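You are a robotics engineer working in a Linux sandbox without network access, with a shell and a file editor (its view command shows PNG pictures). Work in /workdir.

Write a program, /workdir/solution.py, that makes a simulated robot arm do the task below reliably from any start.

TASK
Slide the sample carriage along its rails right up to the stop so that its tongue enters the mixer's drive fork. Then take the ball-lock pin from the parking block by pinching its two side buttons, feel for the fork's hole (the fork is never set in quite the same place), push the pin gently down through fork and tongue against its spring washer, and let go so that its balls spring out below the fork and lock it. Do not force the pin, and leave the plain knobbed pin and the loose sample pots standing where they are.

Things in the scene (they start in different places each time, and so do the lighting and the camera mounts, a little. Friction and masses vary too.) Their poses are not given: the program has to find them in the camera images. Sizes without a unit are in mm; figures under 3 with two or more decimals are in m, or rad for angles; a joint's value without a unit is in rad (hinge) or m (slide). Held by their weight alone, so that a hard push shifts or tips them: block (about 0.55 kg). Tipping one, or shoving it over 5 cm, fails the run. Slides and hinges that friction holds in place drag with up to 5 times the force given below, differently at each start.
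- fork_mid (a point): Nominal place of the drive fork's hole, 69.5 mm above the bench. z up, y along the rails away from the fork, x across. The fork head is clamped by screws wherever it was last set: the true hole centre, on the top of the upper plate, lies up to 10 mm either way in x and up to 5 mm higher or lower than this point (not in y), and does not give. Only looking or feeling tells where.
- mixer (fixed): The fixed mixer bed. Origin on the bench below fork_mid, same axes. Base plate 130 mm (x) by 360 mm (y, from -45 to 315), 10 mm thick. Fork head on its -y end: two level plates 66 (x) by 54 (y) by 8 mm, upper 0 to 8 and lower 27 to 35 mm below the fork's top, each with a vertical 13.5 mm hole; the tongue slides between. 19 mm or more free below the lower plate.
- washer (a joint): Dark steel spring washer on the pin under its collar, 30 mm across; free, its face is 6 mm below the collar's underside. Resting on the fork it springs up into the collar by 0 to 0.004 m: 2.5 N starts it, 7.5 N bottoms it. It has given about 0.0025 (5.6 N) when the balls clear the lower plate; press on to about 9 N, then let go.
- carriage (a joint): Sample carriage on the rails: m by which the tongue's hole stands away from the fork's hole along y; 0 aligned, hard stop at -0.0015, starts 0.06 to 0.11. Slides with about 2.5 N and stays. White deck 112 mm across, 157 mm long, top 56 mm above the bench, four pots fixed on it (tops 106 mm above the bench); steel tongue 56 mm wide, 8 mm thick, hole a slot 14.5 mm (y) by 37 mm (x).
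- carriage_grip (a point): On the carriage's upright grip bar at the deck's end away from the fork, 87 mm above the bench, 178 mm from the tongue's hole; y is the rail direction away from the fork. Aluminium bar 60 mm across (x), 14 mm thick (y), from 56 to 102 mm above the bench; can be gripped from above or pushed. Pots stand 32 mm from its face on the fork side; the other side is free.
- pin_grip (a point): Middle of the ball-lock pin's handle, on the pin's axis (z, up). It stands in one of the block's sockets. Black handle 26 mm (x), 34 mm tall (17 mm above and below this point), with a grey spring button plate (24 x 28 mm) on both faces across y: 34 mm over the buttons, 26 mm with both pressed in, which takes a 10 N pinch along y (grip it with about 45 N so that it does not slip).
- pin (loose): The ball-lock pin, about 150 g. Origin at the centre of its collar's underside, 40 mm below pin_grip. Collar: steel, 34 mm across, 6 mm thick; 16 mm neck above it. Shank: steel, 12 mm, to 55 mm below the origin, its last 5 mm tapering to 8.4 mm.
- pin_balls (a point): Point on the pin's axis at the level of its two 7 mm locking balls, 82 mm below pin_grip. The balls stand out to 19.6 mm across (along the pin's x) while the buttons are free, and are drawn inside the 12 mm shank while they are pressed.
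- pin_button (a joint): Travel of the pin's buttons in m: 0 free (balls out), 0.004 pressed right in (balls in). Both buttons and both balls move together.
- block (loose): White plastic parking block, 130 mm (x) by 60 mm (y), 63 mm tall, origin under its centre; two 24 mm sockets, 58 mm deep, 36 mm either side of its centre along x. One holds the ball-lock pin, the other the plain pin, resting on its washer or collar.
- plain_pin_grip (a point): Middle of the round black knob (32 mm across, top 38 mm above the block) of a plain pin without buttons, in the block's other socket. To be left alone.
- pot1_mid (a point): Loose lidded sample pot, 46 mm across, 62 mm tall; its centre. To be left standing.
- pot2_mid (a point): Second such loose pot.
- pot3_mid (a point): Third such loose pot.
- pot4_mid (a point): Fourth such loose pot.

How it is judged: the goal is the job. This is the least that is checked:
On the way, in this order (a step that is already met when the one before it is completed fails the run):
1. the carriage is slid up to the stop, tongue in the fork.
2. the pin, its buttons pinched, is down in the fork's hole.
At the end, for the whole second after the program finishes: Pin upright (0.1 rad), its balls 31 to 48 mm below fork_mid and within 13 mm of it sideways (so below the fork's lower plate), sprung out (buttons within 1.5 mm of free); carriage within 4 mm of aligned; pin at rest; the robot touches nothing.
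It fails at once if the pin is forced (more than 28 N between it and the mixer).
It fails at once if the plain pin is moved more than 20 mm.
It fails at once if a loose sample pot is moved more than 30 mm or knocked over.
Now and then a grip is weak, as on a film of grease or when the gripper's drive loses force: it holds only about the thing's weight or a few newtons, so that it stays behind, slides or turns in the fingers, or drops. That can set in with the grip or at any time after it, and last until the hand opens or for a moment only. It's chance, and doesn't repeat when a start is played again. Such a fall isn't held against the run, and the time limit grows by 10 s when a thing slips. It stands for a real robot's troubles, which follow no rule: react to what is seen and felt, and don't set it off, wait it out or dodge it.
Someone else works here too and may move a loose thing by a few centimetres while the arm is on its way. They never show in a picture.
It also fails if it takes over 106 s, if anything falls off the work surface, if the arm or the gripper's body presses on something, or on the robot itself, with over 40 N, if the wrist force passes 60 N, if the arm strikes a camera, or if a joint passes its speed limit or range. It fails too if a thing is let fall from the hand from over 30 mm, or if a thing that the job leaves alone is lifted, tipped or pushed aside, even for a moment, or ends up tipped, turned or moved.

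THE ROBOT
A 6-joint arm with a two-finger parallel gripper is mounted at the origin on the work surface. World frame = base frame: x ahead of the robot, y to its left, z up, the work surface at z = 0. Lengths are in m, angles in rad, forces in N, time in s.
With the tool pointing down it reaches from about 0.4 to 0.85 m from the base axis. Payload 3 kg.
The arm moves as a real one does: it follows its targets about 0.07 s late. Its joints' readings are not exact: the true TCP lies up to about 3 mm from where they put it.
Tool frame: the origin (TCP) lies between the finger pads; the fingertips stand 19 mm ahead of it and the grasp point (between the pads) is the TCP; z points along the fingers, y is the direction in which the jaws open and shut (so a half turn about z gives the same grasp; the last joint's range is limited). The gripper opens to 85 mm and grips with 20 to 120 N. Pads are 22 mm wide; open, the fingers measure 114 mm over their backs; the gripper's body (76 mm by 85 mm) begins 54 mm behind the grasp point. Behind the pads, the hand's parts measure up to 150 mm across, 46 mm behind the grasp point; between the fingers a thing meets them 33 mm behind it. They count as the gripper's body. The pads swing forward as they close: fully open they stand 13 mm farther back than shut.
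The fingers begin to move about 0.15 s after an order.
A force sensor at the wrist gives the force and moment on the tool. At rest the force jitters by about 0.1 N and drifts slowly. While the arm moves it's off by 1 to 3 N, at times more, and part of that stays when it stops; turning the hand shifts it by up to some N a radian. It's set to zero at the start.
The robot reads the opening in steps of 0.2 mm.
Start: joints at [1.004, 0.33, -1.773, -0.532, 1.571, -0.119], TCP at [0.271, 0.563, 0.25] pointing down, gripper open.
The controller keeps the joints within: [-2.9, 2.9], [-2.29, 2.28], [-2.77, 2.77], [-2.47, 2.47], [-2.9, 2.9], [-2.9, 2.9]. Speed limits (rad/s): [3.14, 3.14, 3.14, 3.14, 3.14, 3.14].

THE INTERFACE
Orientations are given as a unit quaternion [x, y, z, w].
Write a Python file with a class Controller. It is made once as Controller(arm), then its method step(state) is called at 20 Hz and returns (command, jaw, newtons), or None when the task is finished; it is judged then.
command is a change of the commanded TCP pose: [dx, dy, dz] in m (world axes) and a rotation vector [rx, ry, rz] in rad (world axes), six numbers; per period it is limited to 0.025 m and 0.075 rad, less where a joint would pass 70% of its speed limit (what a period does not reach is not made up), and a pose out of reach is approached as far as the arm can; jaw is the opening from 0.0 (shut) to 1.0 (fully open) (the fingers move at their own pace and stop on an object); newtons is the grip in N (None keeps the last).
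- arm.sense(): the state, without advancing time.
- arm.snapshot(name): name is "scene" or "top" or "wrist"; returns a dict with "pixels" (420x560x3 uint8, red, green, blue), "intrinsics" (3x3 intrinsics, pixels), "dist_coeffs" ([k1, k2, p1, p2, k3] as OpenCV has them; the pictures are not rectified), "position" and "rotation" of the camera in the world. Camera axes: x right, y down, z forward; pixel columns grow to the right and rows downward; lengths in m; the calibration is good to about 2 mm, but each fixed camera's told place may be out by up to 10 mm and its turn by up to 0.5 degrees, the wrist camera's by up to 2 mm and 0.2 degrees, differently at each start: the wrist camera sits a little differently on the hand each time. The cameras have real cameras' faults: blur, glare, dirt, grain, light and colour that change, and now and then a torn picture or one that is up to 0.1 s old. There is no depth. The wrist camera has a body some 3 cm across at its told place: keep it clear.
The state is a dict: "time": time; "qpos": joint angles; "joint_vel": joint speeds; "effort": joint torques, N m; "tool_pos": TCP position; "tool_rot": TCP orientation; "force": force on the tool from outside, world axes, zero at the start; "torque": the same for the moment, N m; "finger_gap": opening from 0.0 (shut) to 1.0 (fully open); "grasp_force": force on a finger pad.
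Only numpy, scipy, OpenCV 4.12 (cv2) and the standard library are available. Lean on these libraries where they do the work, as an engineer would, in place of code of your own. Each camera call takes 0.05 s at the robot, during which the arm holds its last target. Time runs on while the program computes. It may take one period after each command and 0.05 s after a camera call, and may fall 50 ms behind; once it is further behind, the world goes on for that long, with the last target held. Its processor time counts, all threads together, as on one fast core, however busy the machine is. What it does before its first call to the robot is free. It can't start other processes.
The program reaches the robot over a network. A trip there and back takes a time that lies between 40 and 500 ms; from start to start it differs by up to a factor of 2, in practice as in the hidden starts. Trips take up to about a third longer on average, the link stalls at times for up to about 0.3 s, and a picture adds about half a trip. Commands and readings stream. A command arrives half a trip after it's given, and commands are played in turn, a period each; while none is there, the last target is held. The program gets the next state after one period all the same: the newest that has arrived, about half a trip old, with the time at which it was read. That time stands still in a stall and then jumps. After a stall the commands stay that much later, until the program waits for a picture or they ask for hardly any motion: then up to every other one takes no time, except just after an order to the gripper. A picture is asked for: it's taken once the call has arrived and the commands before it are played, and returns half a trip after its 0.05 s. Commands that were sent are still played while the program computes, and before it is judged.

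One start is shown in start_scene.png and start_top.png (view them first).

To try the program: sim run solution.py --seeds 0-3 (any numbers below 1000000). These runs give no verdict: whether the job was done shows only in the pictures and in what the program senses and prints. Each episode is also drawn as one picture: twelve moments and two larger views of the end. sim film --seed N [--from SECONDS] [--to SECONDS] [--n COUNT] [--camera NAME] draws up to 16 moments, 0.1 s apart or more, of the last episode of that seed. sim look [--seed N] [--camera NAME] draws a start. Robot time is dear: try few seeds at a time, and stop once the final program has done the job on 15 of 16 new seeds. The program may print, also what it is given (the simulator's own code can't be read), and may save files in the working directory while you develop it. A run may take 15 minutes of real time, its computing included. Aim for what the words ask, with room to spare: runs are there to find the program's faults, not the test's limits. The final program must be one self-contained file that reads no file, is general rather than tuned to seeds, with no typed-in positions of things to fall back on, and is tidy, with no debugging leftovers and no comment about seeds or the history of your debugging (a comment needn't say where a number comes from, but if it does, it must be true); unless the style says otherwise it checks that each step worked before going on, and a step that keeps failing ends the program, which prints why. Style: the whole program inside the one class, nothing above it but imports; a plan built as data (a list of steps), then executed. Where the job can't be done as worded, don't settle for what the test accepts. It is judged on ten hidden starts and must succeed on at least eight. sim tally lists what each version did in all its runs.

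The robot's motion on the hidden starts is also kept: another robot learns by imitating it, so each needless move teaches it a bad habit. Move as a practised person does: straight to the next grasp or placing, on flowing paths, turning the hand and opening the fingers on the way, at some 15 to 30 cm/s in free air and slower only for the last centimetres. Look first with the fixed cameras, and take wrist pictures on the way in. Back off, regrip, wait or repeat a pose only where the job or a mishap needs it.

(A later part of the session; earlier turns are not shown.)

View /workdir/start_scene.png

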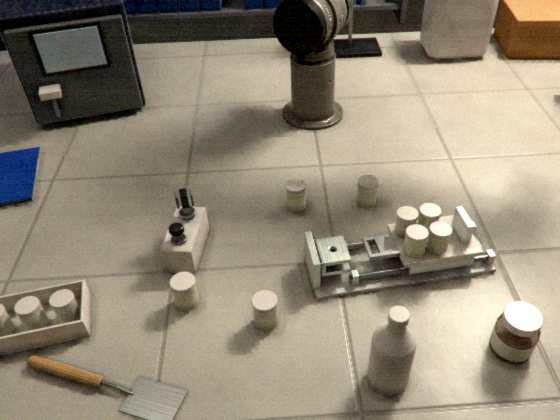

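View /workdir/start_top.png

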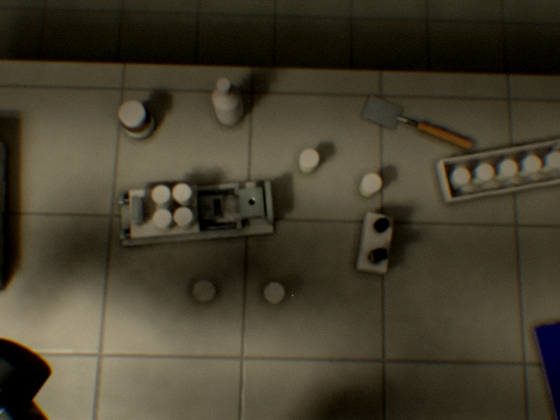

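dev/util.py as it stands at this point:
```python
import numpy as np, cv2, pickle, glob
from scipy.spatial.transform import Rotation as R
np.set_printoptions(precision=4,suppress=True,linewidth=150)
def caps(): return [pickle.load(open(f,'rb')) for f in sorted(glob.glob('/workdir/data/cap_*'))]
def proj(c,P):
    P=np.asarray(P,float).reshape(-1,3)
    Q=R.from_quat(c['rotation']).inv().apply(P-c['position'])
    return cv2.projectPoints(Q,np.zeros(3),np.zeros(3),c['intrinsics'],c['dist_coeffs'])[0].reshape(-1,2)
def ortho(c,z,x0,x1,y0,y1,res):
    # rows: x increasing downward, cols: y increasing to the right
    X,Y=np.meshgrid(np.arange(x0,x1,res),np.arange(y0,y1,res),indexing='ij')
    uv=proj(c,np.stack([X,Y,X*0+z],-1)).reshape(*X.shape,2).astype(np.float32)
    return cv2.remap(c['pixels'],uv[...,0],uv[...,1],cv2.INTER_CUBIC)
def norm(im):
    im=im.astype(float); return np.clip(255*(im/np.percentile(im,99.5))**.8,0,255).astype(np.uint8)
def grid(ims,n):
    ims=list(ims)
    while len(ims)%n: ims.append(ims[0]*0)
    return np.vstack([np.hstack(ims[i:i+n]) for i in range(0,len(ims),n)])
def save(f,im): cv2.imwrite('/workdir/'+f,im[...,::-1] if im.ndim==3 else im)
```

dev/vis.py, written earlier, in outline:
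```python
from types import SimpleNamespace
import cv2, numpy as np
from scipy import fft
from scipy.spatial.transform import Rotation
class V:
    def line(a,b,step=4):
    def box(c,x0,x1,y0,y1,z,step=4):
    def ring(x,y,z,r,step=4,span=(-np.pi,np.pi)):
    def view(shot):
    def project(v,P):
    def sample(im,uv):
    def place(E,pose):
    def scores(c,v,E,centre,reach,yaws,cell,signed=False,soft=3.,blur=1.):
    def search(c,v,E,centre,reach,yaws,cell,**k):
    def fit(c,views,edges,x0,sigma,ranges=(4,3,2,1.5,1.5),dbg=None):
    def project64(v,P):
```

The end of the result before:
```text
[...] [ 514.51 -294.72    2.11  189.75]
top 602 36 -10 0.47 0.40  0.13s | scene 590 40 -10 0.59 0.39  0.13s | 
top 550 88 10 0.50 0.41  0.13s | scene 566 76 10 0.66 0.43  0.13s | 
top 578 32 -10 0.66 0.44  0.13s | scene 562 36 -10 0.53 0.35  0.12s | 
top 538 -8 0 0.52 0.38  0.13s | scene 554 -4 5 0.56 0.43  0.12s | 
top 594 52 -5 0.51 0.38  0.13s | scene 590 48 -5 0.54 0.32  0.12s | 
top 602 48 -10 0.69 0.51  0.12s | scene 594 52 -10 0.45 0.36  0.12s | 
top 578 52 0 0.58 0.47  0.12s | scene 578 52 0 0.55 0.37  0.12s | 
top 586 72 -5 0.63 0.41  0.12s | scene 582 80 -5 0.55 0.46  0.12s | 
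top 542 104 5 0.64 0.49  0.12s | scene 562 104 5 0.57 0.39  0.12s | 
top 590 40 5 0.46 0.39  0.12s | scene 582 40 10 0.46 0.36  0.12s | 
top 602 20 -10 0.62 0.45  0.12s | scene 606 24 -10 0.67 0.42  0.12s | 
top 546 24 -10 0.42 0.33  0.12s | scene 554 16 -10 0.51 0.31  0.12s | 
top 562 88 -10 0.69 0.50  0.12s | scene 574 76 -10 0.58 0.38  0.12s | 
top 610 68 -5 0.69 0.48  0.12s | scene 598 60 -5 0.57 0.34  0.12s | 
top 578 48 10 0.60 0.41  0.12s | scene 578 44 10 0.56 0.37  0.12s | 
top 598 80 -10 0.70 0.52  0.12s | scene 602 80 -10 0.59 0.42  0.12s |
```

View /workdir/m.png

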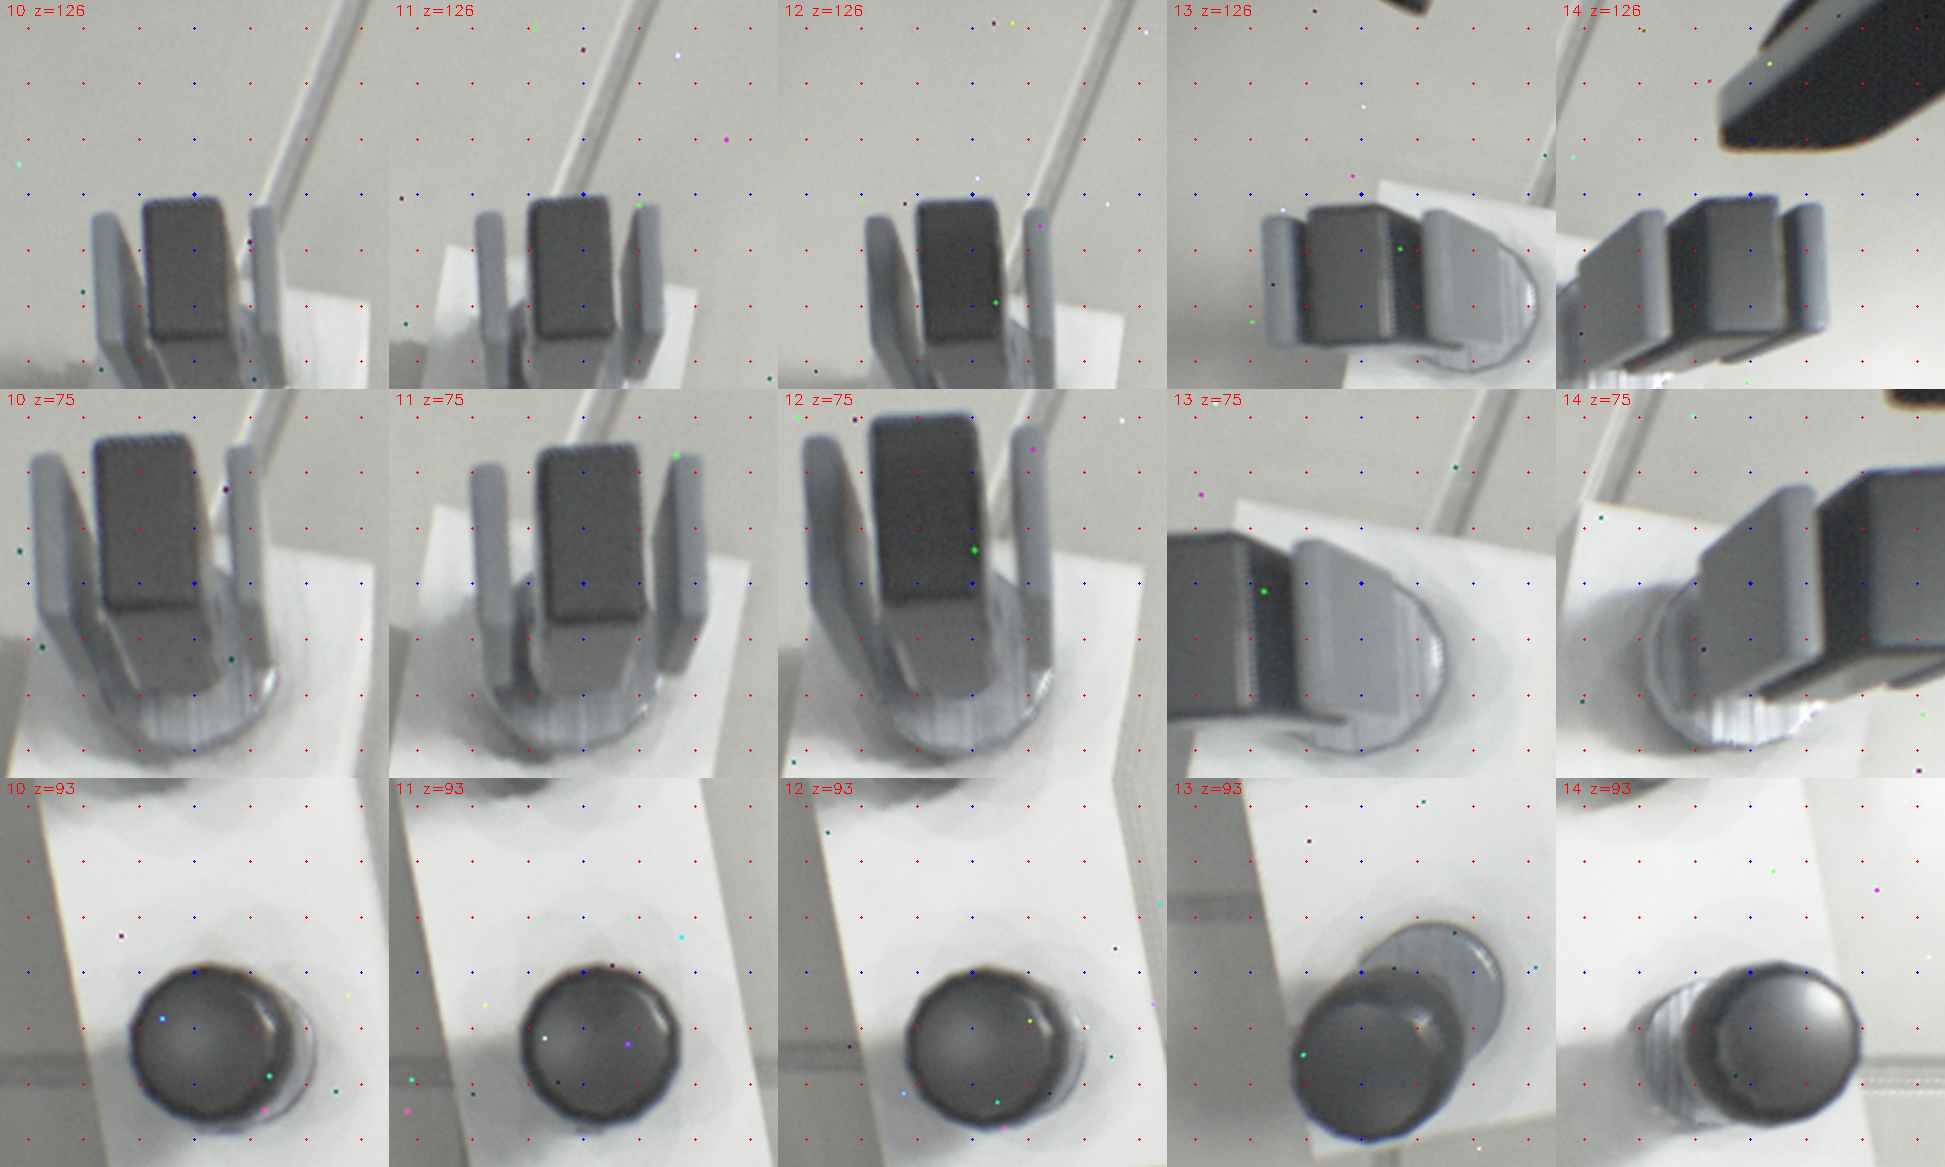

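```bash
cd /workdir/dev; cat >> vis.py <<'E'
HEADS=np.vstack([O(x,0,100,15.5) for x in(-36,36)])[:, :]*[1,1,1,1,1,1]
BED=np.vstack([B(-65,65,-45,315,10,8),B(-43,43,-45,-33,82),O(0,0,69.5,6.75,2),L((-33,27,69.5),(33,27,69.5))])
HANDLE=np.vstack([B(-13,13,-7.5,7.5,17,1.5),B(-12,12,12.5,17,14,1.5),B(-12,12,-17,-12.5,14,1.5)])
KNOB=O(0,0,93,15,2)
E
cat > t4.py <<'E'
from util import *; from vis import *; import time
from scipy.ndimage import maximum_filter
np.set_printoptions(precision=1)
def sil(v,shapes,size,org):
    m=np.zeros(size,np.uint8)
    for p,r,z0,z1 in shapes:
        P=np.vstack([O(0,0,z,r)[:,:3] for z in(z0,z1)])+p
        cv2.fillConvexPoly(m,cv2.convexHull(np.rint((V.project(v,P)-org)*16).astype(np.int32)),255,cv2.LINE_AA,4)
    return cv2.GaussianBlur(m.astype(np.float32),(0,0),1)
ims=[]
for k,c in enumerate(caps()):
    vs={n:V.view(c[n][0]) for n in ['top','scene']}
    yaws=np.radians(np.arange(-90,90,5))
    out=[]
    for n,v in vs.items():
        S1=V.scores(v,HEADS,[.55,0,0],.45,yaws,.004,blur=.8,signed=True,soft=15); S2=V.scores(v,BLOCK,[.55,0,0],.45,yaws,.004,blur=.8)
        S=S1+.5*S2
        a,i,j=np.unravel_index(S.argmax(),S.shape); m=S.shape[1]//2
        s=S.max(); s1,s2=S1[a,i,j],S2[a,i,j]; S[:,max(i-5,0):i+6,max(j-5,0):j+6]=0
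        print(n,550+(i-m)*4,(j-m)*4,round(np.degrees(yaws[a])),'%.2f (%.2f %.2f) %.2f'%(s,s1,s2,S.max()),end=' | ')
        out.append(np.array([.55+(i-m)*.004,(j-m)*.004,0,yaws[a]]))
    p=out[0]; e=np.array([np.cos(p[3]),np.sin(p[3]),0])*.036; v=vs['scene']
    u=np.rint(V.project(v,p[:3]+[0,0,.1])).astype(int)
    win=np.log(v.grey[u[1]-50:u[1]+50,u[0]-40:u[0]+40]+.05); win=np.minimum(win,np.median(win)-.3)
    r=[]
    for s in(-1,1):
        t=sil(v,[(p[:3]+s*e,14,92,126),(p[:3]-s*e,15,87,99)],(70,50),u-[25,35])
        r.append(cv2.matchTemplate(-win,t,cv2.TM_CCOEFF_NORMED).max())
    print('near' if r[0]>r[1] else 'far','%.2f %.2f'%tuple(r))
    ims.append(cv2.resize(norm(v.rgb[u[1]-50:u[1]+50,u[0]-40:u[0]+40]),None,fx=3,fy=3,interpolation=cv2.INTER_CUBIC))
save('m.png',grid(ims,8))
E
python3 t4.py
cat > t5.py <<'E'
from util import *; from vis import *; import time
np.set_printoptions(precision=1)
for c in caps():
  for n in ['top','scene']:
    v=V.view(c[n][0]); t=time.time()
    p,s=V.search(v,CAR,[.55,0,0],.36,np.radians(np.arange(-180,180,5)),.004,blur=.8)
    p,s=V.search(v,CAR,p[:3],.008,p[3]+np.radians(np.arange(-5,5.1,1)),.002)
    p,q=V.fit([v],lambda x:V.place(CAR,x),p,[.01,.01,.0001,.1],ranges=(2,1.5,1.5))
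    ey=np.array([-np.sin(p[3]),np.cos(p[3]),0]); ex=np.array([ey[1],-ey[0],0])
    f,s2=V.search(v,FORK,p[:3]-.085*ey+[0,0,.0695],.03,[p[3]],.001,blur=1.5)
    print(n,p*1e3,'%.2f %.2f'%(s,q),'d %.1f dx %.1f %.2f'%((p-f)[:3]@ey*1e3,(f-p)[:3]@ex*1e3,s2),end=' | ')
  print()
E
python3 t5.py
```

View /workdir/m.png

```text
top 534 -292 15 1.02 (0.80 0.44) 0.58 | scene 526 -292 10 0.85 (0.60 0.51) 0.71 | near 0.76 0.53
top 494 -280 5 0.94 (0.74 0.42) 0.53 | scene 518 -288 10 0.86 (0.66 0.41) 0.69 | far 0.60 0.83
top 470 -308 0 1.10 (0.85 0.50) 0.74 | scene 466 -304 0 0.86 (0.68 0.36) 0.61 | far 0.55 0.86
top 474 -284 0 1.13 (0.89 0.48) 0.77 | scene 522 -272 -5 0.87 (0.67 0.41) 0.80 | near 0.75 0.63
top 462 -328 0 1.03 (0.78 0.49) 0.61 | scene 466 -332 5 0.88 (0.66 0.43) 0.64 | far 0.59 0.78
top 470 -264 15 1.08 (0.81 0.54) 0.79 | scene 514 -264 15 0.70 (0.54 0.31) 0.64 | near 0.70 0.60
top 494 -284 -15 1.02 (0.80 0.44) 0.66 | scene 502 -284 -15 0.80 (0.69 0.22) 0.68 | far 0.50 0.70
top 538 -272 -5 1.19 (0.89 0.60) 0.81 | scene 538 -268 -10 0.96 (0.72 0.47) 0.81 | far 0.57 0.86
top 494 -328 -5 1.05 (0.81 0.48) 0.78 | scene 514 -324 -5 0.82 (0.67 0.29) 0.63 | near 0.63 0.47
top 558 -324 5 0.96 (0.79 0.33) 0.64 | scene 554 -324 0 0.73 (0.61 0.25) 0.69 | near 0.75 0.57
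top 538 -296 10 1.06 (0.78 0.55) 0.62 | scene 550 -292 10 0.94 (0.71 0.47) 0.67 | far 0.62 0.83
top 462 -260 -5 0.96 (0.70 0.51) 0.63 | scene 478 -272 0 0.79 (0.62 0.34) 0.62 | far 0.50 0.69
top 470 -256 -20 1.14 (0.83 0.62) 0.80 | scene 490 -264 -15 0.94 (0.75 0.39) 0.74 | near 0.80 0.55
top 470 -260 -10 1.11 (0.88 0.46) 0.75 | scene 470 -256 0 0.71 (0.54 0.35) 0.64 | far 0.51 0.74
top 530 -284 5 0.97 (0.71 0.52) 0.66 | scene 538 -288 5 0.75 (0.60 0.31) 0.66 | far 0.58 0.84
top 494 -292 10 1.10 (0.83 0.53) 0.84 | scene 502 -292 10 0.93 (0.70 0.46) 0.78 | far 0.56 0.86
top [ 600.4   36.1    0.  -209.2] 0.59 0.67 d 101.4 dx 9.6 0.39 | scene [ 587.3   38.7    0.  -193.4] 0.63 0.68 d 102.7 dx 8.6 0.66 | 
top [549.   89.5   0.  178. ] 0.57 0.59 d 74.6 dx -1.2 0.40 | scene [568.2  76.2  -0.  184.5] 0.71 0.66 d 71.9 dx -4.7 0.85 | 
top [ 577.    32.     0.  -167.7] 0.70 0.68 d 90.2 dx 4.9 0.43 | scene [ 565.2   34.    -0.  -162.5] 0.62 0.71 d 89.3 dx 10.8 0.56 | 
top [543.3  -7.4   0.   32.1] 0.56 0.68 d 64.9 dx -1.4 0.53 | scene [549.   -3.6  -0.   34.5] 0.60 0.66 d 63.9 dx -1.3 0.55 | 
top [ 592.3   51.3   -0.  -101.5] 0.60 0.69 d 61.0 dx -1.4 0.42 | scene [592.1  48.7   0.  -85.6] 0.57 0.73 d 63.0 dx -0.9 0.66 | 
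top [ 604.1   49.7    0.  -176.3] 0.71 0.71 d 88.3 dx -1.4 0.63 | scene [ 597.1   52.3    0.  -169.6] 0.50 0.65 d 92.1 dx -5.9 0.79 | 
top [574.3  51.9   0.  -48.8] 0.60 0.57 d 108.9 dx 3.2 0.49 | scene [576.4  50.7  -0.  -40.9] 0.58 0.69 d 109.0 dx -0.0 0.73 | 
top [ 584.1   72.5   -0.  -103.9] 0.58 0.71 d 75.2 dx 7.0 0.58 | scene [ 579.2   81.     0.  -116.7] 0.55 0.62 d 76.4 dx 13.1 0.48 | 
top [547.1 105.1   0.  109.2] 0.68 0.60 d 103.0 dx -1.0 0.60 | scene [564.5 104.   -0.  110.4] 0.61 0.65 d 101.0 dx -0.8 0.46 | 
top [589.6  39.5   0.  103.3] 0.57 0.68 d 95.1 dx 10.0 0.32 | scene [575.3  37.5  -0.  115.4] 0.57 0.71 d 95.9 dx 6.8 0.59 | 
top [ 603.5   18.4    0.  -151.2] 0.64 0.63 d 84.8 dx -5.1 0.41 | scene [ 610.6   24.1   -0.  -139.5] 0.75 0.78 d 85.3 dx -9.1 0.78 | 
top [ 548.1   26.2   -0.  -187.7] 0.50 0.49 d 67.2 dx 7.8 0.65 | scene [ 555.5   16.6    0.  -187.7] 0.58 0.70 d 67.1 dx 13.9 0.71 | 
top [ 564.1   88.1   -0.  -129.5] 0.76 0.75 d 76.7 dx -6.1 0.66 | scene [ 576.6   76.6   -0.  -138.4] 0.62 0.61 d 74.7 dx -5.5 0.51 | 
top [608.2  68.6   0.  -99.6] 0.76 0.71 d 64.0 dx 9.0 0.54 | scene [596.8  59.4  -0.  -99.3] 0.61 0.68 d 62.9 dx 9.9 0.55 | 
top [576.2  46.5  -0.  152.5] 0.70 0.69 d 92.2 dx 0.9 0.55 | scene [574.9  42.9   0.  158.5] 0.61 0.64 d 91.9 dx -1.1 0.56 | 
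top [ 598.2   81.2   -0.  -180.1] 0.74 0.75 d 88.4 dx -7.5 0.62 | scene [ 600.3   78.7   -0.  -185.9] 0.61 0.69 d 86.7 dx -8.8 0.66 |
```

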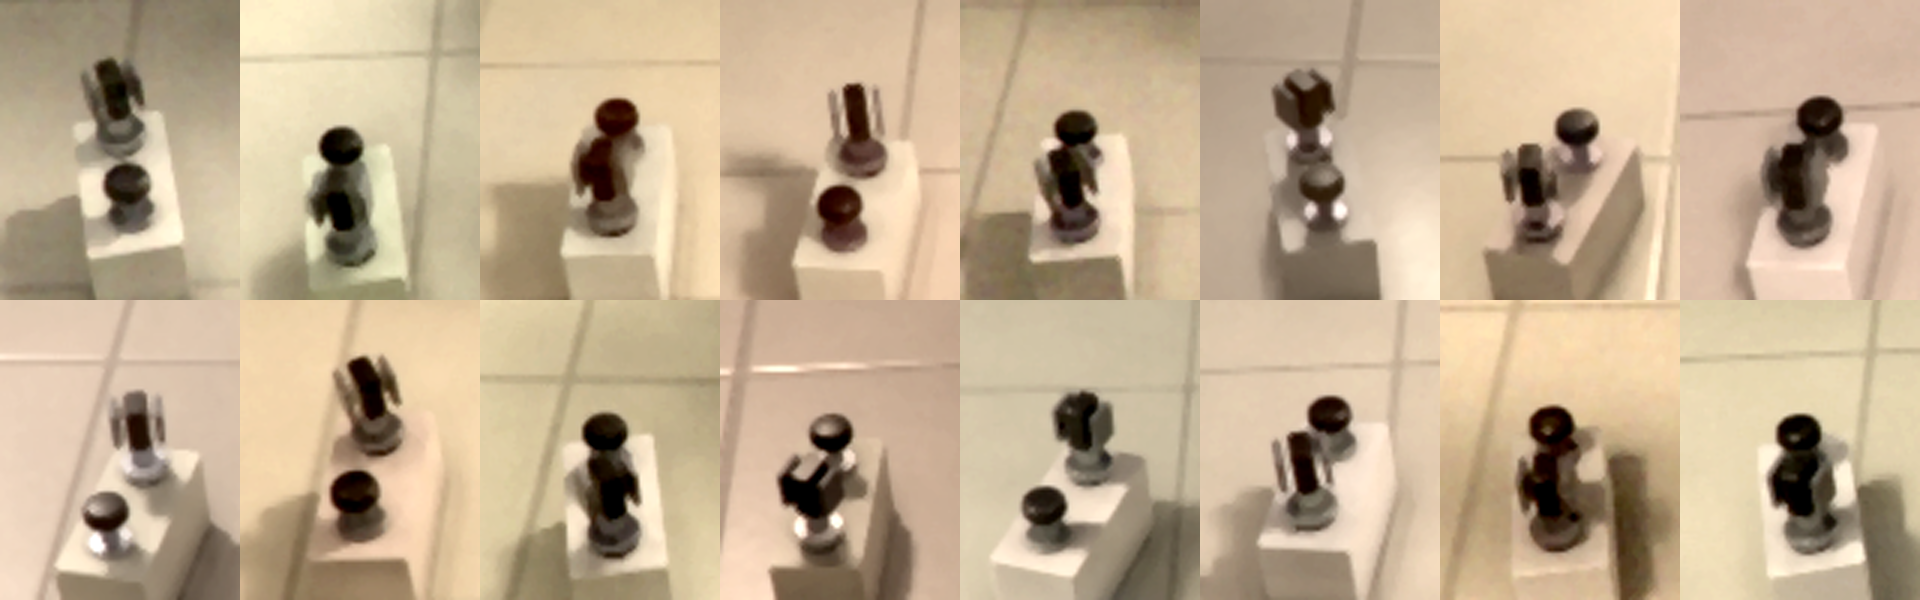

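```bash
cd /workdir; cat > solution.py <<'E'
from collections import Counter, deque
from types import SimpleNamespace

import cv2
import numpy as np
from scipy import fft
from scipy.spatial.transform import Rotation


class Controller:
    """Slides the carriage into the fork and locks it there with the ball-lock pin.

    A pose is [x, y, z, yaw]; the hand always points down. Parts are found by matching
    models of their edges to the pictures. Each step of the plan is a generator of motion
    commands that checks its own result and raises Fault if that is wrong.
    """

    class Fault(Exception):
        """A step did not work; resume names the step to go on from, if not the plan's own choice."""

        def __init__(self, why, resume=None):
            super().__init__(why)
            self.resume = resume

    PERIOD = 0.05
    TRIES = 3
    UP = np.array([0.0, 0.0, 1.0])

    FULL_GAP = 0.085
    OPEN_GAP = 0.062
    RELEASE_GAP = 0.050
    GRIP_FORCE = 45.0
    FINGER_BACK = 0.013
    FAST = 0.25

    FORK_TOP = 0.0695
    STOP = -0.0015
    BAR_BACK = 0.185
    PUSH_HEIGHT = 0.100
    SOCKET = 0.036
    PARKED_GRIP = 0.109
    PIN_LENGTH = 0.095
    WASHER_DEPTH = 0.049

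    def __init__(self, arm):
        self.arm = arm
        self.build_models()
        self.plan = [
            ("survey", self.survey, "survey"),
            ("sight carriage", self.sight_carriage, "sight carriage"),
            ("push carriage", self.push_carriage, "sight carriage"),
            ("check tongue", self.check_tongue, "sight carriage"),
            ("sight pin", self.sight_pin, "sight pin"),
            ("pinch pin", self.pinch_pin, "sight pin"),
            ("carry pin", self.carry_pin, "sight pin"),
            ("sight hole", self.sight_hole, "sight hole"),
            ("feel for hole", self.feel_for_hole, "sight hole"),
            ("press pin", self.press_pin, "sight hole"),
            ("let go", self.let_go, "sight pin"),
        ]
        self.state = arm.sense()
        self.rot = Rotation.from_quat(self.state["tool_rot"])
        heading = self.rot.apply([1.0, 0.0, 0.0])
        self.pose = np.r_[self.state["tool_pos"], np.arctan2(heading[1], heading[0])]
        self.gap = self.FULL_GAP
        self.history = deque([self.state], maxlen=40)
        self.script = self.execute()

    def step(self, state):
        self.state = state
        self.history.append(state)
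        command = next(self.script, None)
        if command is None:
            return None
        return command, self.gap / self.FULL_GAP, self.GRIP_FORCE

    def execute(self):
        names = [name for name, _, _ in self.plan]
        failures = Counter()
        index = 0
        while index < len(self.plan):
            name, action, resume = self.plan[index]
            try:
                yield from action()
                index += 1
            except self.Fault as fault:
                failures[name] += 1
                print(f"{self.state['time']:.1f} s, {name}: {fault}")
                if failures[name] >= self.TRIES:
                    print(f"Giving up: '{name}' failed {self.TRIES} times.")
                    return
                index = names.index(fault.resume or resume)
        print(f"{self.state['time']:.1f} s: done.")

    def note(self, *a):
        pass

    # ---------------------------------------------------------------- steps

    def survey(self):
        top, scene, wrist = (self.look(name) for name in ("top", "scene", "wrist"))
        tool = Rotation.from_quat(self.state["tool_rot"]).as_matrix()
        self.mount = (tool.T @ wrist.rot, tool.T @ (wrist.pos - self.state["tool_pos"]))
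        seen = [self.find_mixer(view) for view in (top, scene)]
        (a, travel_a), (b, travel_b) = seen
        if np.linalg.norm(a[:2] - b[:2]) > 0.045 or abs(self.wrap(a[3] - b[3])) > 0.1:
            raise self.Fault("the fixed cameras disagree about the carriage")
        self.carriage = np.r_[(a[:3] + b[:3]) / 2, a[3] + self.wrap(b[3] - a[3]) / 2]
        self.travel = (travel_a + travel_b) / 2
        self.top_carriage = a
        self.pin = self.find_parked_pin(top, scene)
        self.note("survey", a, b, travel_a, travel_b, self.pin)
        yield from ()

    def sight_carriage(self):
        self.gap = 0.0
        self.rail_yaw = self.nearest_grip(self.carriage[3])
        above = self.offset(self.carriage, y=self.BAR_BACK + 0.028, z=0.205)
        yield from self.move((above, self.FAST), yaw=self.rail_yaw)
        view = yield from self.look_from_hand()
        yaws = self.carriage[3] + np.linspace(-0.06, 0.06, 5)
        pose, score = self.search(view, self.carriage_edges, self.carriage, 0.03, yaws, 0.002)
        pose, support = self.fit([view], self.rigid(self.carriage_edges), pose, [0.01, 0.01, 0.003, 0.02])
        self.note("carriage", pose, score, support)
        if support < 0.25:
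            raise self.Fault("the carriage is not clear in the wrist picture")
        self.pin[:2] += pose[:2] - self.top_carriage[:2]
        self.carriage = self.top_carriage = pose

    def push_carriage(self):
        contact = self.BAR_BACK + self.FINGER_BACK
        end = contact - self.travel + self.STOP
        forward = -self.axes(self.carriage[3])[1]

        def spot(y):
            return self.offset(self.carriage, y=y, z=self.PUSH_HEIGHT)

        free = self.force()
        yield from self.move((spot(contact + 0.018), 0.18), (spot(contact - 0.005), 0.06),
                             (spot(end + 0.025), 0.10), (spot(end + 0.007), 0.05),
                             watch=lambda: self.expect_force(free, 35.0))
        drag = np.clip((free - self.force()) @ forward, 0.0, 13.0)
        while (free - self.force(1)) @ forward < drag + 6.0:
            if (self.pose[:3] - spot(end)) @ forward > 0.02:
                raise self.Fault("no stop felt at the end of the rails")
            yield from self.creep(forward, 0.012, 0.003)
        moved = (self.state["tool_pos"] - spot(contact)) @ forward
        self.note("push", drag, moved - self.travel + self.STOP)
        self.carriage[:3] += forward * moved

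    def check_tongue(self):
        back = self.pose[:3] + 0.012 * self.axes(self.carriage[3])[1]
        self.rail_yaw = self.nearest_grip(self.carriage[3])
        yield from self.move((back + 0.004 * self.UP, 0.08), (back + 0.060 * self.UP, 0.2),
                             (self.offset(self.carriage, y=0.105, z=0.185), self.FAST),
                             yaw=self.rail_yaw, watch=self.open_above(0.135))
        view = yield from self.look_from_hand()
        yaws = self.carriage[3] + np.linspace(-0.03, 0.03, 3)
        carriage, _ = self.search(view, self.deck_edges, self.carriage, 0.012, yaws, 0.001)
        carriage, held = self.fit([view], self.rigid(self.deck_edges), carriage, [0.01, 0.01, 0.003, 0.02])
        near = np.r_[self.offset(carriage, z=self.FORK_TOP), carriage[3]]
        fork, _ = self.search(view, self.fork_edges, near, 0.02, [carriage[3]], 0.0007, blur=1.5)
        fork, support = self.fit([view], self.rigid(self.fork_edges), fork, [0.01, 0.01, 0.003, 0.005])
        self.travel = (carriage - fork)[:3] @ self.axes(carriage[3])[1]
        self.note("tongue", carriage, held, fork, support, self.travel)
        self.carriage, self.fork, self.fork_view = carriage, fork, view
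        if self.travel > 0.003:
            raise self.Fault(f"the tongue stands {self.travel * 1e3:.0f} mm short of the fork's hole")

    def sight_pin(self):
        self.gap = self.OPEN_GAP
        self.pin[2] = self.carriage[2] + self.PARKED_GRIP
        for _ in range(3):
            yield from self.move((self.pin[:3] + 0.060 * self.UP, self.FAST), yaw=self.nearest_grip(self.pin[3]))
            view = yield from self.look_from_hand()
            pin = self.find_handle(view, self.pin)
            shift = np.linalg.norm(pin[:2] - self.pin[:2])
            self.pin = pin
            if shift < 0.02:
                return
        raise self.Fault("the pin does not stay in one place")

    def pinch_pin(self):
        grip = self.pin[:3]
        free = self.force()
        yield from self.move((grip + 0.038 * self.UP, 0.10), yaw=self.nearest_grip(self.pin[3]))
        yield from self.move((grip + 0.012 * self.UP, 0.10), (grip, 0.05),
                             watch=lambda: self.expect_force(free, 8.0))
        yield from self.hold(4)
        self.gap = 0.0
        for _ in range(40):
            yield from self.hold(1)
            if self.pinched() and self.state["grasp_force"] > 0.6 * self.GRIP_FORCE:
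                break
        else:
            raise self.Fault("the buttons are not pressed in")
        self.tip = (self.pin[:3] - self.PIN_LENGTH * self.UP - self.state["tool_pos"]) @ self.axes(self.pose[3]).T
        self.tip[1] = 0.0
        self.note("pinch", self.tip, self.state["finger_gap"] * 85, self.state["grasp_force"], self.force() - free)

    def carry_pin(self):
        here = self.pose[:3]
        above = self.fork[:3] + (self.PIN_LENGTH + 0.032) * self.UP
        yield from self.move((here + 0.03 * self.UP, 0.10), (here + 0.095 * self.UP, 0.18), (above, self.FAST),
                             yaw=self.rail_yaw, turn_from=2)
        if not self.pinched():
            raise self.Fault("the pin is gone")

    def sight_hole(self):
        view = yield from self.look_from_hand()
        fork, _ = self.search(view, self.fork_edges, self.fork, 0.006, [self.fork[3]], 0.0007, blur=1.5)
        fork, support = self.fit([self.fork_view, view], self.rigid(self.fork_edges), fork, [0.01, 0.01, 0.005, 0.005])
        self.note("hole", fork, support)
        self.fork = fork

    def feel_for_hole(self):
        self.entry = self.fork[:3] - self.tip @ self.axes(self.pose[3])
        yield from self.move((self.entry + 0.015 * self.UP, 0.06), (self.entry + 0.004 * self.UP, 0.03))
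        yield from self.hold(3)
        self.free = self.force()
        while self.depth() < 0.008:
            if (self.force(1) - self.free)[2] > 6:
                yield from self.move((self.entry + 0.032 * self.UP, 0.06))
                raise self.Fault("missed")
            yield from self.creep(-self.UP, 0.008, 0.002)

    def press_pin(self):
        while (self.force(1) - self.free)[2] < 9.0:
            if self.depth() > 0.058:
                raise self.Fault("slip")
            fast = self.entry[2] - self.pose[2] < 0.046
            yield from self.creep(-self.UP, 0.012 if fast else 0.004, 0.006 if fast else 0.0015)
        self.note("press", self.depth(), self.force(1) - self.free)

    def let_go(self):
        self.gap = self.RELEASE_GAP
        yield from self.hold(14)
        yield from self.move((self.pose[:3] + 0.06 * self.UP, 0.15))
        view = yield from self.look_from_hand()

    # ---------------------------------------------------------------- feeling

    def force(self, count=4):
        return np.mean([state["force"] for state in list(self.history)[-count:]], axis=0)

    def expect_force(self, free, limit):
        if np.linalg.norm(self.force(2) - free) > limit:
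            raise self.Fault("the hand ran into something")

    def pinched(self):
        return 0.023 < self.state["finger_gap"] * self.FULL_GAP < 0.028

    def depth(self):
        return self.entry[2] - self.state["tool_pos"][2]

    def open_above(self, height):
        def watch():
            if self.pose[2] > height:
                self.gap = self.OPEN_GAP
        return watch

    # ---------------------------------------------------------------- motion

    @staticmethod
    def wrap(angle, period=2 * np.pi):
        return (angle + period / 2) % period - period / 2

    @staticmethod
    def axes(yaw):
        c, s = np.cos(yaw), np.sin(yaw)
        return np.array([[c, s, 0.0], [-s, c, 0.0], [0.0, 0.0, 1.0]])

    def offset(self, pose, x=0.0, y=0.0, z=0.0):
        return pose[:3] + np.array([x, y, z]) @ self.axes(pose[3])

    def nearest_grip(self, yaw):
        bearing = np.arctan2(self.pose[1], self.pose[0]) / 2
        return bearing + self.wrap(yaw - bearing, np.pi)

    def command(self, pose):
        rot = Rotation.from_euler("xz", [np.pi, pose[3]])
        change = np.r_[pose[:3] - self.pose[:3], (rot * self.rot.inv()).as_rotvec()]
        self.pose, self.rot = np.array(pose), rot
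        yield change

    def hold(self, periods):
        for _ in range(periods):
            yield from self.command(self.pose)

    def move(self, *legs, yaw=None, turn_from=0, watch=None):
        points = np.array([self.pose[:3]] + [point for point, _ in legs])
        spans = np.linalg.norm(np.diff(points, axis=0), axis=1) / [speed for _, speed in legs]
        yaw = self.pose[3] if yaw is None else yaw
        spans[-1] += max(0.0, abs(yaw - self.pose[3]) / 1.1 - spans[turn_from:].sum())
        knots = np.r_[0.0, np.cumsum(spans)]
        window = np.hanning(11)[1:-1]
        margin = (len(window) - 1) * self.PERIOD
        times = np.arange(self.PERIOD - margin, knots[-1] + margin + self.PERIOD, self.PERIOD)
        tracks = [np.interp(times, knots, column) for column in points.T]
        tracks.append(np.interp(times, knots[[turn_from, -1]], [self.pose[3], yaw]))
        for pose in np.transpose([np.convolve(track, window / window.sum(), "valid") for track in tracks]):
            yield from self.command(pose)
            if watch:
                watch()

    def creep(self, direction, speed, lead):
        ahead = (self.pose[:3] - self.state["tool_pos"]) @ direction
        advance = np.clip(lead - ahead, 0.0, speed * self.PERIOD)
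        yield from self.command(self.pose + np.r_[advance * direction, 0.0])

    # ---------------------------------------------------------------- finding things

    def find_mixer(self, view):
        turns = np.radians(np.arange(-180, 180, 5))
        pose, _ = self.search(view, self.carriage_edges, [0.55, 0, 0], 0.36, turns, 0.004, blur=0.8)
        pose, _ = self.search(view, self.carriage_edges, pose, 0.008, pose[3] + np.radians(np.arange(-5, 6)), 0.002)
        pose, _ = self.fit([view], self.rigid(self.carriage_edges), pose, [0.01, 0.01, 1e-4, 0.1], (2, 1.5, 1.5))
        near = self.offset(pose, y=-0.085, z=self.FORK_TOP)
        fork, _ = self.search(view, self.fork_edges, near, 0.03, [pose[3]], 0.001, blur=1.5)
        return pose, (pose - fork)[:3] @ self.axes(pose[3])[1]

    def find_parked_pin(self, top, scene):
        turns = np.radians(np.arange(-90, 90, 5))
        area = ([0.55, 0, 0], 0.45, turns, 0.004)
        scores = (self.scores(top, self.head_edges, *area, blur=0.8, dark_inside=True)
                  + 0.5 * self.scores(top, self.block_edges, *area, blur=0.8))
        block, _ = self.best(scores, area[0], turns, 0.004)
        sockets = [self.offset(block, x=side * self.SOCKET) for side in (-1, 1)]
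        centre = self.project(scene, block[:3] + 0.1 * self.UP)
        window = np.log(cv2.getRectSubPix(scene.grey, (80, 100), tuple(centre)) + 0.05)
        dark = np.maximum(np.median(window) - 0.3 - window, 0)
        matches = []
        for handle, knob in (sockets, sockets[::-1]):
            shape = np.zeros((70, 50), np.uint8)
            for foot, radius, heights in ((handle, 14, (92, 126)), (knob, 15, (87, 99))):
                rims = np.vstack([self.ring(0, 0, z, radius)[:, :3] for z in heights]) + foot
                outline = np.rint((self.project(scene, rims) - centre + [25, 35]) * 16).astype(np.int32)
                cv2.fillConvexPoly(shape, cv2.convexHull(outline), 255, cv2.LINE_AA, 4)
            shape = cv2.GaussianBlur(shape.astype(np.float32), (0, 0), 1)
            matches.append(cv2.matchTemplate(dark, shape, cv2.TM_CCOEFF_NORMED).max())
        return np.r_[sockets[np.argmax(matches)] + self.PARKED_GRIP * self.UP, block[3]]

    def find_handle(self, view, near):
        turns = np.radians(np.arange(-90, 90, 5))
        pose, score = self.search(view, self.handle_edges, near, 0.09, turns, 0.001)
        pose, support = self.fit([view], self.rigid(self.handle_edges), pose, [0.01, 0.01, 1e-4, 0.1])
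        self.note("handle", pose, score, support)
        return pose

    # ---------------------------------------------------------------- edge models

    @staticmethod
    def line(start, end, step=4):
        start, end = np.array(start, float), np.array(end, float)
        length = np.linalg.norm(end - start)
        count = max(2, round(length / step))
        along = (np.arange(count)[:, None] + 0.5) / count
        return np.c_[(start + along * (end - start)) / 1e3, np.tile((end - start) / length, (count, 1))]

    def box(self, x0, x1, y0, y1, z, step=4):
        corners = [(x0, y0, z), (x1, y0, z), (x1, y1, z), (x0, y1, z)]
        return np.vstack([self.line(corners[i - 1], corners[i], step) for i in range(4)])

    @staticmethod
    def ring(x, y, z, radius, step=4):
        angle = np.linspace(0, 2 * np.pi, round(2 * np.pi * radius / step), endpoint=False)
        c, s, zero = np.cos(angle), np.sin(angle), 0 * angle
        return np.c_[(x + radius * c) / 1e3, (y + radius * s) / 1e3, zero + z / 1e3, -s, c, zero]

    def build_models(self):
        line, box, ring = self.line, self.box, self.ring
        self.deck_edges = np.vstack(
            [ring(x, y, 106, 20.5) for x in (-27, 27) for y in (72, 118)]
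            + [line((x, 44, 56), (x, 201, 56), 6) for x in (-56, 56)]
            + [line((-56, 201, 56), (56, 201, 56), 6), box(-29, 29, 172, 184, 102)])
        self.carriage_edges = np.vstack(
            [self.deck_edges, box(-18.5, 18.5, -7.25, 7.25, 56), line((-28, -14, 56), (28, -14, 56))]
            + [line((x, -14, 56), (x, 44, 56)) for x in (-28, 28)])
        self.fork_edges = np.vstack(
            [ring(0, 0, 0, 7.0, 1), line((-33, 27, 0), (33, 27, 0), 2)]
            + [line((x, -27, 0), (x, 27, 0), 2) for x in (-33, 33)])
        self.block_edges = box(-65, 65, -30, 30, 63)
        self.head_edges = np.vstack([ring(x, 0, 100, 15.5) for x in (-36, 36)])
        self.handle_edges = np.vstack(
            [box(-13, 13, -7.5, 7.5, 17, 1.5), box(-12, 12, 12.5, 17, 14, 1.5), box(-12, 12, -17, -12.5, 14, 1.5)])

    def place(self, edges, pose):
        axes = self.axes(pose[3])
        return edges[:, :3] @ axes + pose[:3], edges[:, 3:] @ axes

    def rigid(self, edges):
        return lambda pose: self.place(edges, pose)

    # ---------------------------------------------------------------- pictures

    def look(self, name):
        shot = self.arm.snapshot(name)
        lens = np.array(shot["intrinsics"])
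        pixels = cv2.undistort(cv2.medianBlur(shot["pixels"], 3), lens, np.array(shot["dist_coeffs"]))
        grey = pixels.astype(np.float32).mean(axis=2)
        return SimpleNamespace(grey=grey / (np.median(grey) + 1), lens=lens, pos=np.array(shot["position"]),
                               rot=Rotation.from_quat(shot["rotation"]).as_matrix())

    def look_from_hand(self):
        yield from self.hold(3)
        return self.look("wrist")

    @staticmethod
    def project(view, points):
        rays = (points - view.pos) @ view.rot @ view.lens.T
        return rays[..., :2] / rays[..., 2:]

    @staticmethod
    def sample(view, pixels):
        return cv2.remap(view.grey, pixels.astype(np.float32), None, cv2.INTER_LINEAR,
                         borderMode=cv2.BORDER_REPLICATE)

    @staticmethod
    def inside(view, pixels, margin):
        return ((pixels > margin) & (pixels < np.array(view.grey.shape[::-1]) - 1 - margin)).all(axis=-1)

    def scores(self, view, edges, centre, reach, yaws, cell, blur=1.0, dark_inside=False):
        half = int(reach / cell)
        pad = int(np.hypot(edges[:, 0], edges[:, 1]).max() / cell) + 2
        size = fft.next_fast_len(2 * (half + pad) + 1)
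        ticks = (np.arange(size) - half - pad) * cell
        x, y = np.meshgrid(centre[0] + ticks, centre[1] + ticks, indexing="ij")
        power, softness = (1, 15) if dark_inside else (2, 3)
        layers = []
        for z in np.unique(edges[:, 2]):
            pixels = self.project(view, np.dstack([x, y, np.full_like(x, centre[2] + z)]))
            seen = self.inside(view, pixels, 2)
            plan = cv2.GaussianBlur(np.sqrt(self.sample(view, pixels)), (0, 0), blur)
            slope = (cv2.Sobel(plan, cv2.CV_32F, 0, 1) + 1j * cv2.Sobel(plan, cv2.CV_32F, 1, 0)) * seen
            noise = np.median(abs(slope[seen])) if seen.any() else 0.0
            slope /= np.hypot(abs(slope), softness * noise + 1e-4)
            layers.append((edges[edges[:, 2] == z], fft.fft2(slope ** power)))
        scores = []
        for yaw in yaws:
            total = 0
            for level, spectrum in layers:
                points, tangents = self.place(level, [0, 0, 0, yaw])
                template = np.zeros((size, size), np.complex64)
                cells = np.rint(points[:, :2] / cell).astype(int) + pad
                np.add.at(template, tuple(cells.T), (tangents[:, 1] - 1j * tangents[:, 0]) ** power)
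                total = total + spectrum * fft.fft2(template).conj()
            scores.append(fft.ifft2(total).real[:2 * half + 1, :2 * half + 1] / len(edges))
        return np.array(scores)

    @staticmethod
    def best(scores, centre, yaws, cell):
        turn, i, j = np.unravel_index(scores.argmax(), scores.shape)
        half = scores.shape[1] // 2
        return np.array([centre[0] + (i - half) * cell, centre[1] + (j - half) * cell, centre[2], yaws[turn]]), scores.max()

    def search(self, view, edges, centre, reach, yaws, cell, **options):
        return self.best(self.scores(view, edges, centre, reach, yaws, cell, **options), centre, yaws, cell)

    def fit(self, views, model, guess, spread, ranges=(4, 3, 2, 1.5, 1.5)):
        guess, spread = np.array(guess, float), np.array(spread, float)
        values = guess.copy()
        for reach in ranges:
            rows, errors, weights = [np.eye(len(guess))], [(guess - values) / spread], []
            points, tangents = model(values)
            nudged = [model(values + nudge)[0] for nudge in np.diag(spread / 100)]
            for view in views:
                pixels = self.project(view, points)
                along = self.project(view, points + 1e-3 * tangents) - pixels
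                along /= np.linalg.norm(along, axis=1, keepdims=True)
                normal = along[:, ::-1] * [1, -1]
                shift, weight = self.edge_shifts(view, pixels, along, normal, reach)
                slopes = np.stack([100 * ((self.project(view, p) - pixels) * normal).sum(1) for p in nudged], 1)
                rows.append(slopes * np.sqrt(weight)[:, None])
                errors.append(shift * np.sqrt(weight))
                weights.append(weight[self.inside(view, pixels, reach + 2)])
            values += spread * np.linalg.lstsq(np.vstack(rows), np.concatenate(errors), rcond=None)[0]
        weights = np.concatenate(weights)
        return values, weights.sum() / max(len(weights), len(points) / 3)

    def edge_shifts(self, view, pixels, along, normal, reach):
        ticks = np.arange(-reach - 1, reach + 1.01, 0.25)
        profile = sum(self.sample(view, (pixels + k * along)[:, None] + ticks[:, None] * normal[:, None])
                      for k in (-1, 0, 1)) / 3
        profile = cv2.GaussianBlur(profile, (9, 1), 2)
        slope = abs(profile[:, 4:] - profile[:, :-4])
        before, middle, after, ticks = slope[:, :-2], slope[:, 1:-1], slope[:, 2:], ticks[3:-3]
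        peaks = (middle >= before) & (middle > after)
        choice = (peaks * np.minimum(middle, 0.3) * np.exp(-0.5 * (ticks / reach) ** 2)).argmax(axis=1)
        before, middle, after, found = (a[np.arange(len(choice)), choice] for a in (before, middle, after, peaks))
        shift = ticks[choice] + 0.125 * np.clip((before - after) / (before - 2 * middle + after - 1e-9), -1, 1)
        weight = middle ** 2 / (middle ** 2 + 0.02 ** 2) / (1 + (shift / (0.4 * reach)) ** 2)
        return shift, weight * found * self.inside(view, pixels, reach + 2)
E
cat > dev/tail.py <<'E'

import pickle as _pk, time as _tm
_Base = Controller
class _Arm:
    def __init__(s,arm,o): s.a=arm; s.o=o
    def sense(s): return s.a.sense()
    def snapshot(s,n):
        c=s.a.snapshot(n); s.o._pics.append(dict(c,name=n,t=s.o.state['time'],cmd=s.o.pose.copy(),step=s.o._step,tip=getattr(s.o,'tip',None))); return c
class Controller(_Base):
    def __init__(s,arm):
        s._pics=[];s._log=[];s._notes=[];s._step='';s._f='/workdir/data/run_%d.pkl'%_tm.time_ns()
        super().__init__(_Arm(arm,s))
        def wrap(n,f):
            def g():
                s._step=n; return (yield from f())
            return g
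        s.plan=[(p[0],wrap(p[0],p[1]),*p[2:]) for p in s.plan]
        print(s._f)
    def note(s,*a):
        s._notes.append(a)
        with np.printoptions(precision=4,suppress=True,linewidth=200):
            print('%.1f'%s.state['time'],*['%.4f'%x if isinstance(x,(float,np.floating)) else x for x in a])
    def step(s,st):
        r=super().step(st); s._log.append((st,s.pose.copy(),s.gap,s._step))
        if r is None: _pk.dump((s._log,s._pics,s._notes),open(s._f,'wb'))
        elif len(s._log)%10==0:
            with open(s._f+'.part','ab') as f: _pk.dump((s._log[-10:],s._pics[getattr(s,'_np',0):]),f)
            s._np=len(s._pics)
        return r
E
cat > dev/go.sh <<'E'
#!/bin/bash
cd /workdir; cat solution.py dev/tail.py $2 > dev/logged.py; sim run dev/logged.py --seeds $1 | tee -a dev/runs.txt
E
chmod +x dev/go.sh; cat >> dev/util.py <<'E'
import re,os
def load(seed):
    txt=open('/workdir/dev/runs.txt').read()
    f=re.findall(r'seed %d: [^\n]*\n(?:  [^\n]*\n)*?    (/workdir/data/run_\d+.pkl)'%seed,txt)[-1]
    if os.path.exists(f): return pickle.load(open(f,'rb'))
    log,pics=[],[]; h=open(f+'.part','rb')
    try:
        while 1: a,b=pickle.load(h); log+=a; pics+=b
    except EOFError: return log,pics,[]
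def trace(seed,steps,every=1,t0=0,t1=999):
    log,pics,notes=load(seed)
    with np.printoptions(precision=2,suppress=True,floatmode='fixed'):
      for i,(st,p,g,n) in enumerate(log):
        if any(n.startswith(x) for x in steps) and i%every==0 and t0<st['time']<t1: print('%.2f'%st['time'],n[:5],'z%.1f'%(p[2]*1e3),(st['tool_pos']-p[:3])*1e3,st['force'],st['torque'],'%.0f %.1f %.1f'%(g*1e3,st['finger_gap']*85,st['grasp_force']))
E
dev/go.sh 0-1
```

```text
seed 0: ran (30.59 s, 0.39 s of it while the program computed)
  peaks (forces smoothed over 0.04 s; joint_speed as a share of its limit): {'wrist_N': 30.76, 'joint_speed': 0.34}
  printed:
    /workdir/data/run_1799218102899551039.pkl
    0.0 survey [ 0.6004  0.036   0.     -0.2089] [ 0.5874  0.0386  0.     -0.1924] 0.1014 0.1027 [ 0.4992 -0.3013  0.109   0.2618]
    3.7 carriage [ 0.5949  0.0332  0.0003 -0.1911] 0.3866 0.5634
    7.4 push 7.9580 -0.0026
    8.9 tongue [ 0.574  -0.0664 -0.     -0.1954] 0.5522 [ 0.5817 -0.0669  0.0692 -0.193 ] 0.7494 -0.0011
    11.2 handle [ 0.4927 -0.2988  0.1089  0.4295] 0.7254 0.5242
    13.9 pinch [-0.0002  0.     -0.0956] 24.6878 50.2245 [-0.0551  1.371   1.5803]
    16.1 hole [ 0.5826 -0.0658  0.0715 -0.1925] 0.5771
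    27.1 press 0.0532 [-2.2902 -0.2732 10.9712]
    28.8 s: done.
seed 1: stopped at 106.01 s: out of time (106.01 s, 0.39 s of it while the program computed)
  peaks (forces smoothed over 0.04 s; joint_speed as a share of its limit): {'wrist_N': 24.53, 'joint_speed': 0.18}
  printed:
    /workdir/data/run_1799218102899597189.pkl
    0.0 survey [0.5491 0.0895 0.     0.1784] [ 0.5682  0.0762 -0.      0.1851] 0.0746 0.0719 [ 0.5299 -0.2769  0.109   0.0873]
    3.3 carriage [ 0.5544  0.078  -0.0006  0.1817] 0.3246 0.5459
    8.8 push 12.1830 0.0026
    10.2 tongue [ 0.5674  0.0028 -0.001   0.1805] 0.4789 [0.565  0.0036 0.0712 0.182 ] 0.7341 -0.0012
    12.7 handle [ 0.5334 -0.2857  0.108  -0.0522] 0.6699 0.4780
    15.5 pinch [-0.0002  0.     -0.0956] 24.6878 50.3577 [-0.4711  0.3849  0.6622]
    17.9 hole [0.5657 0.0047 0.0732 0.1807] 0.5213
seed 0 drawn, picture: /workdir/pics/film_21_0.png
seed 1 drawn, picture: /workdir/pics/film_21_1.png
2 run
```

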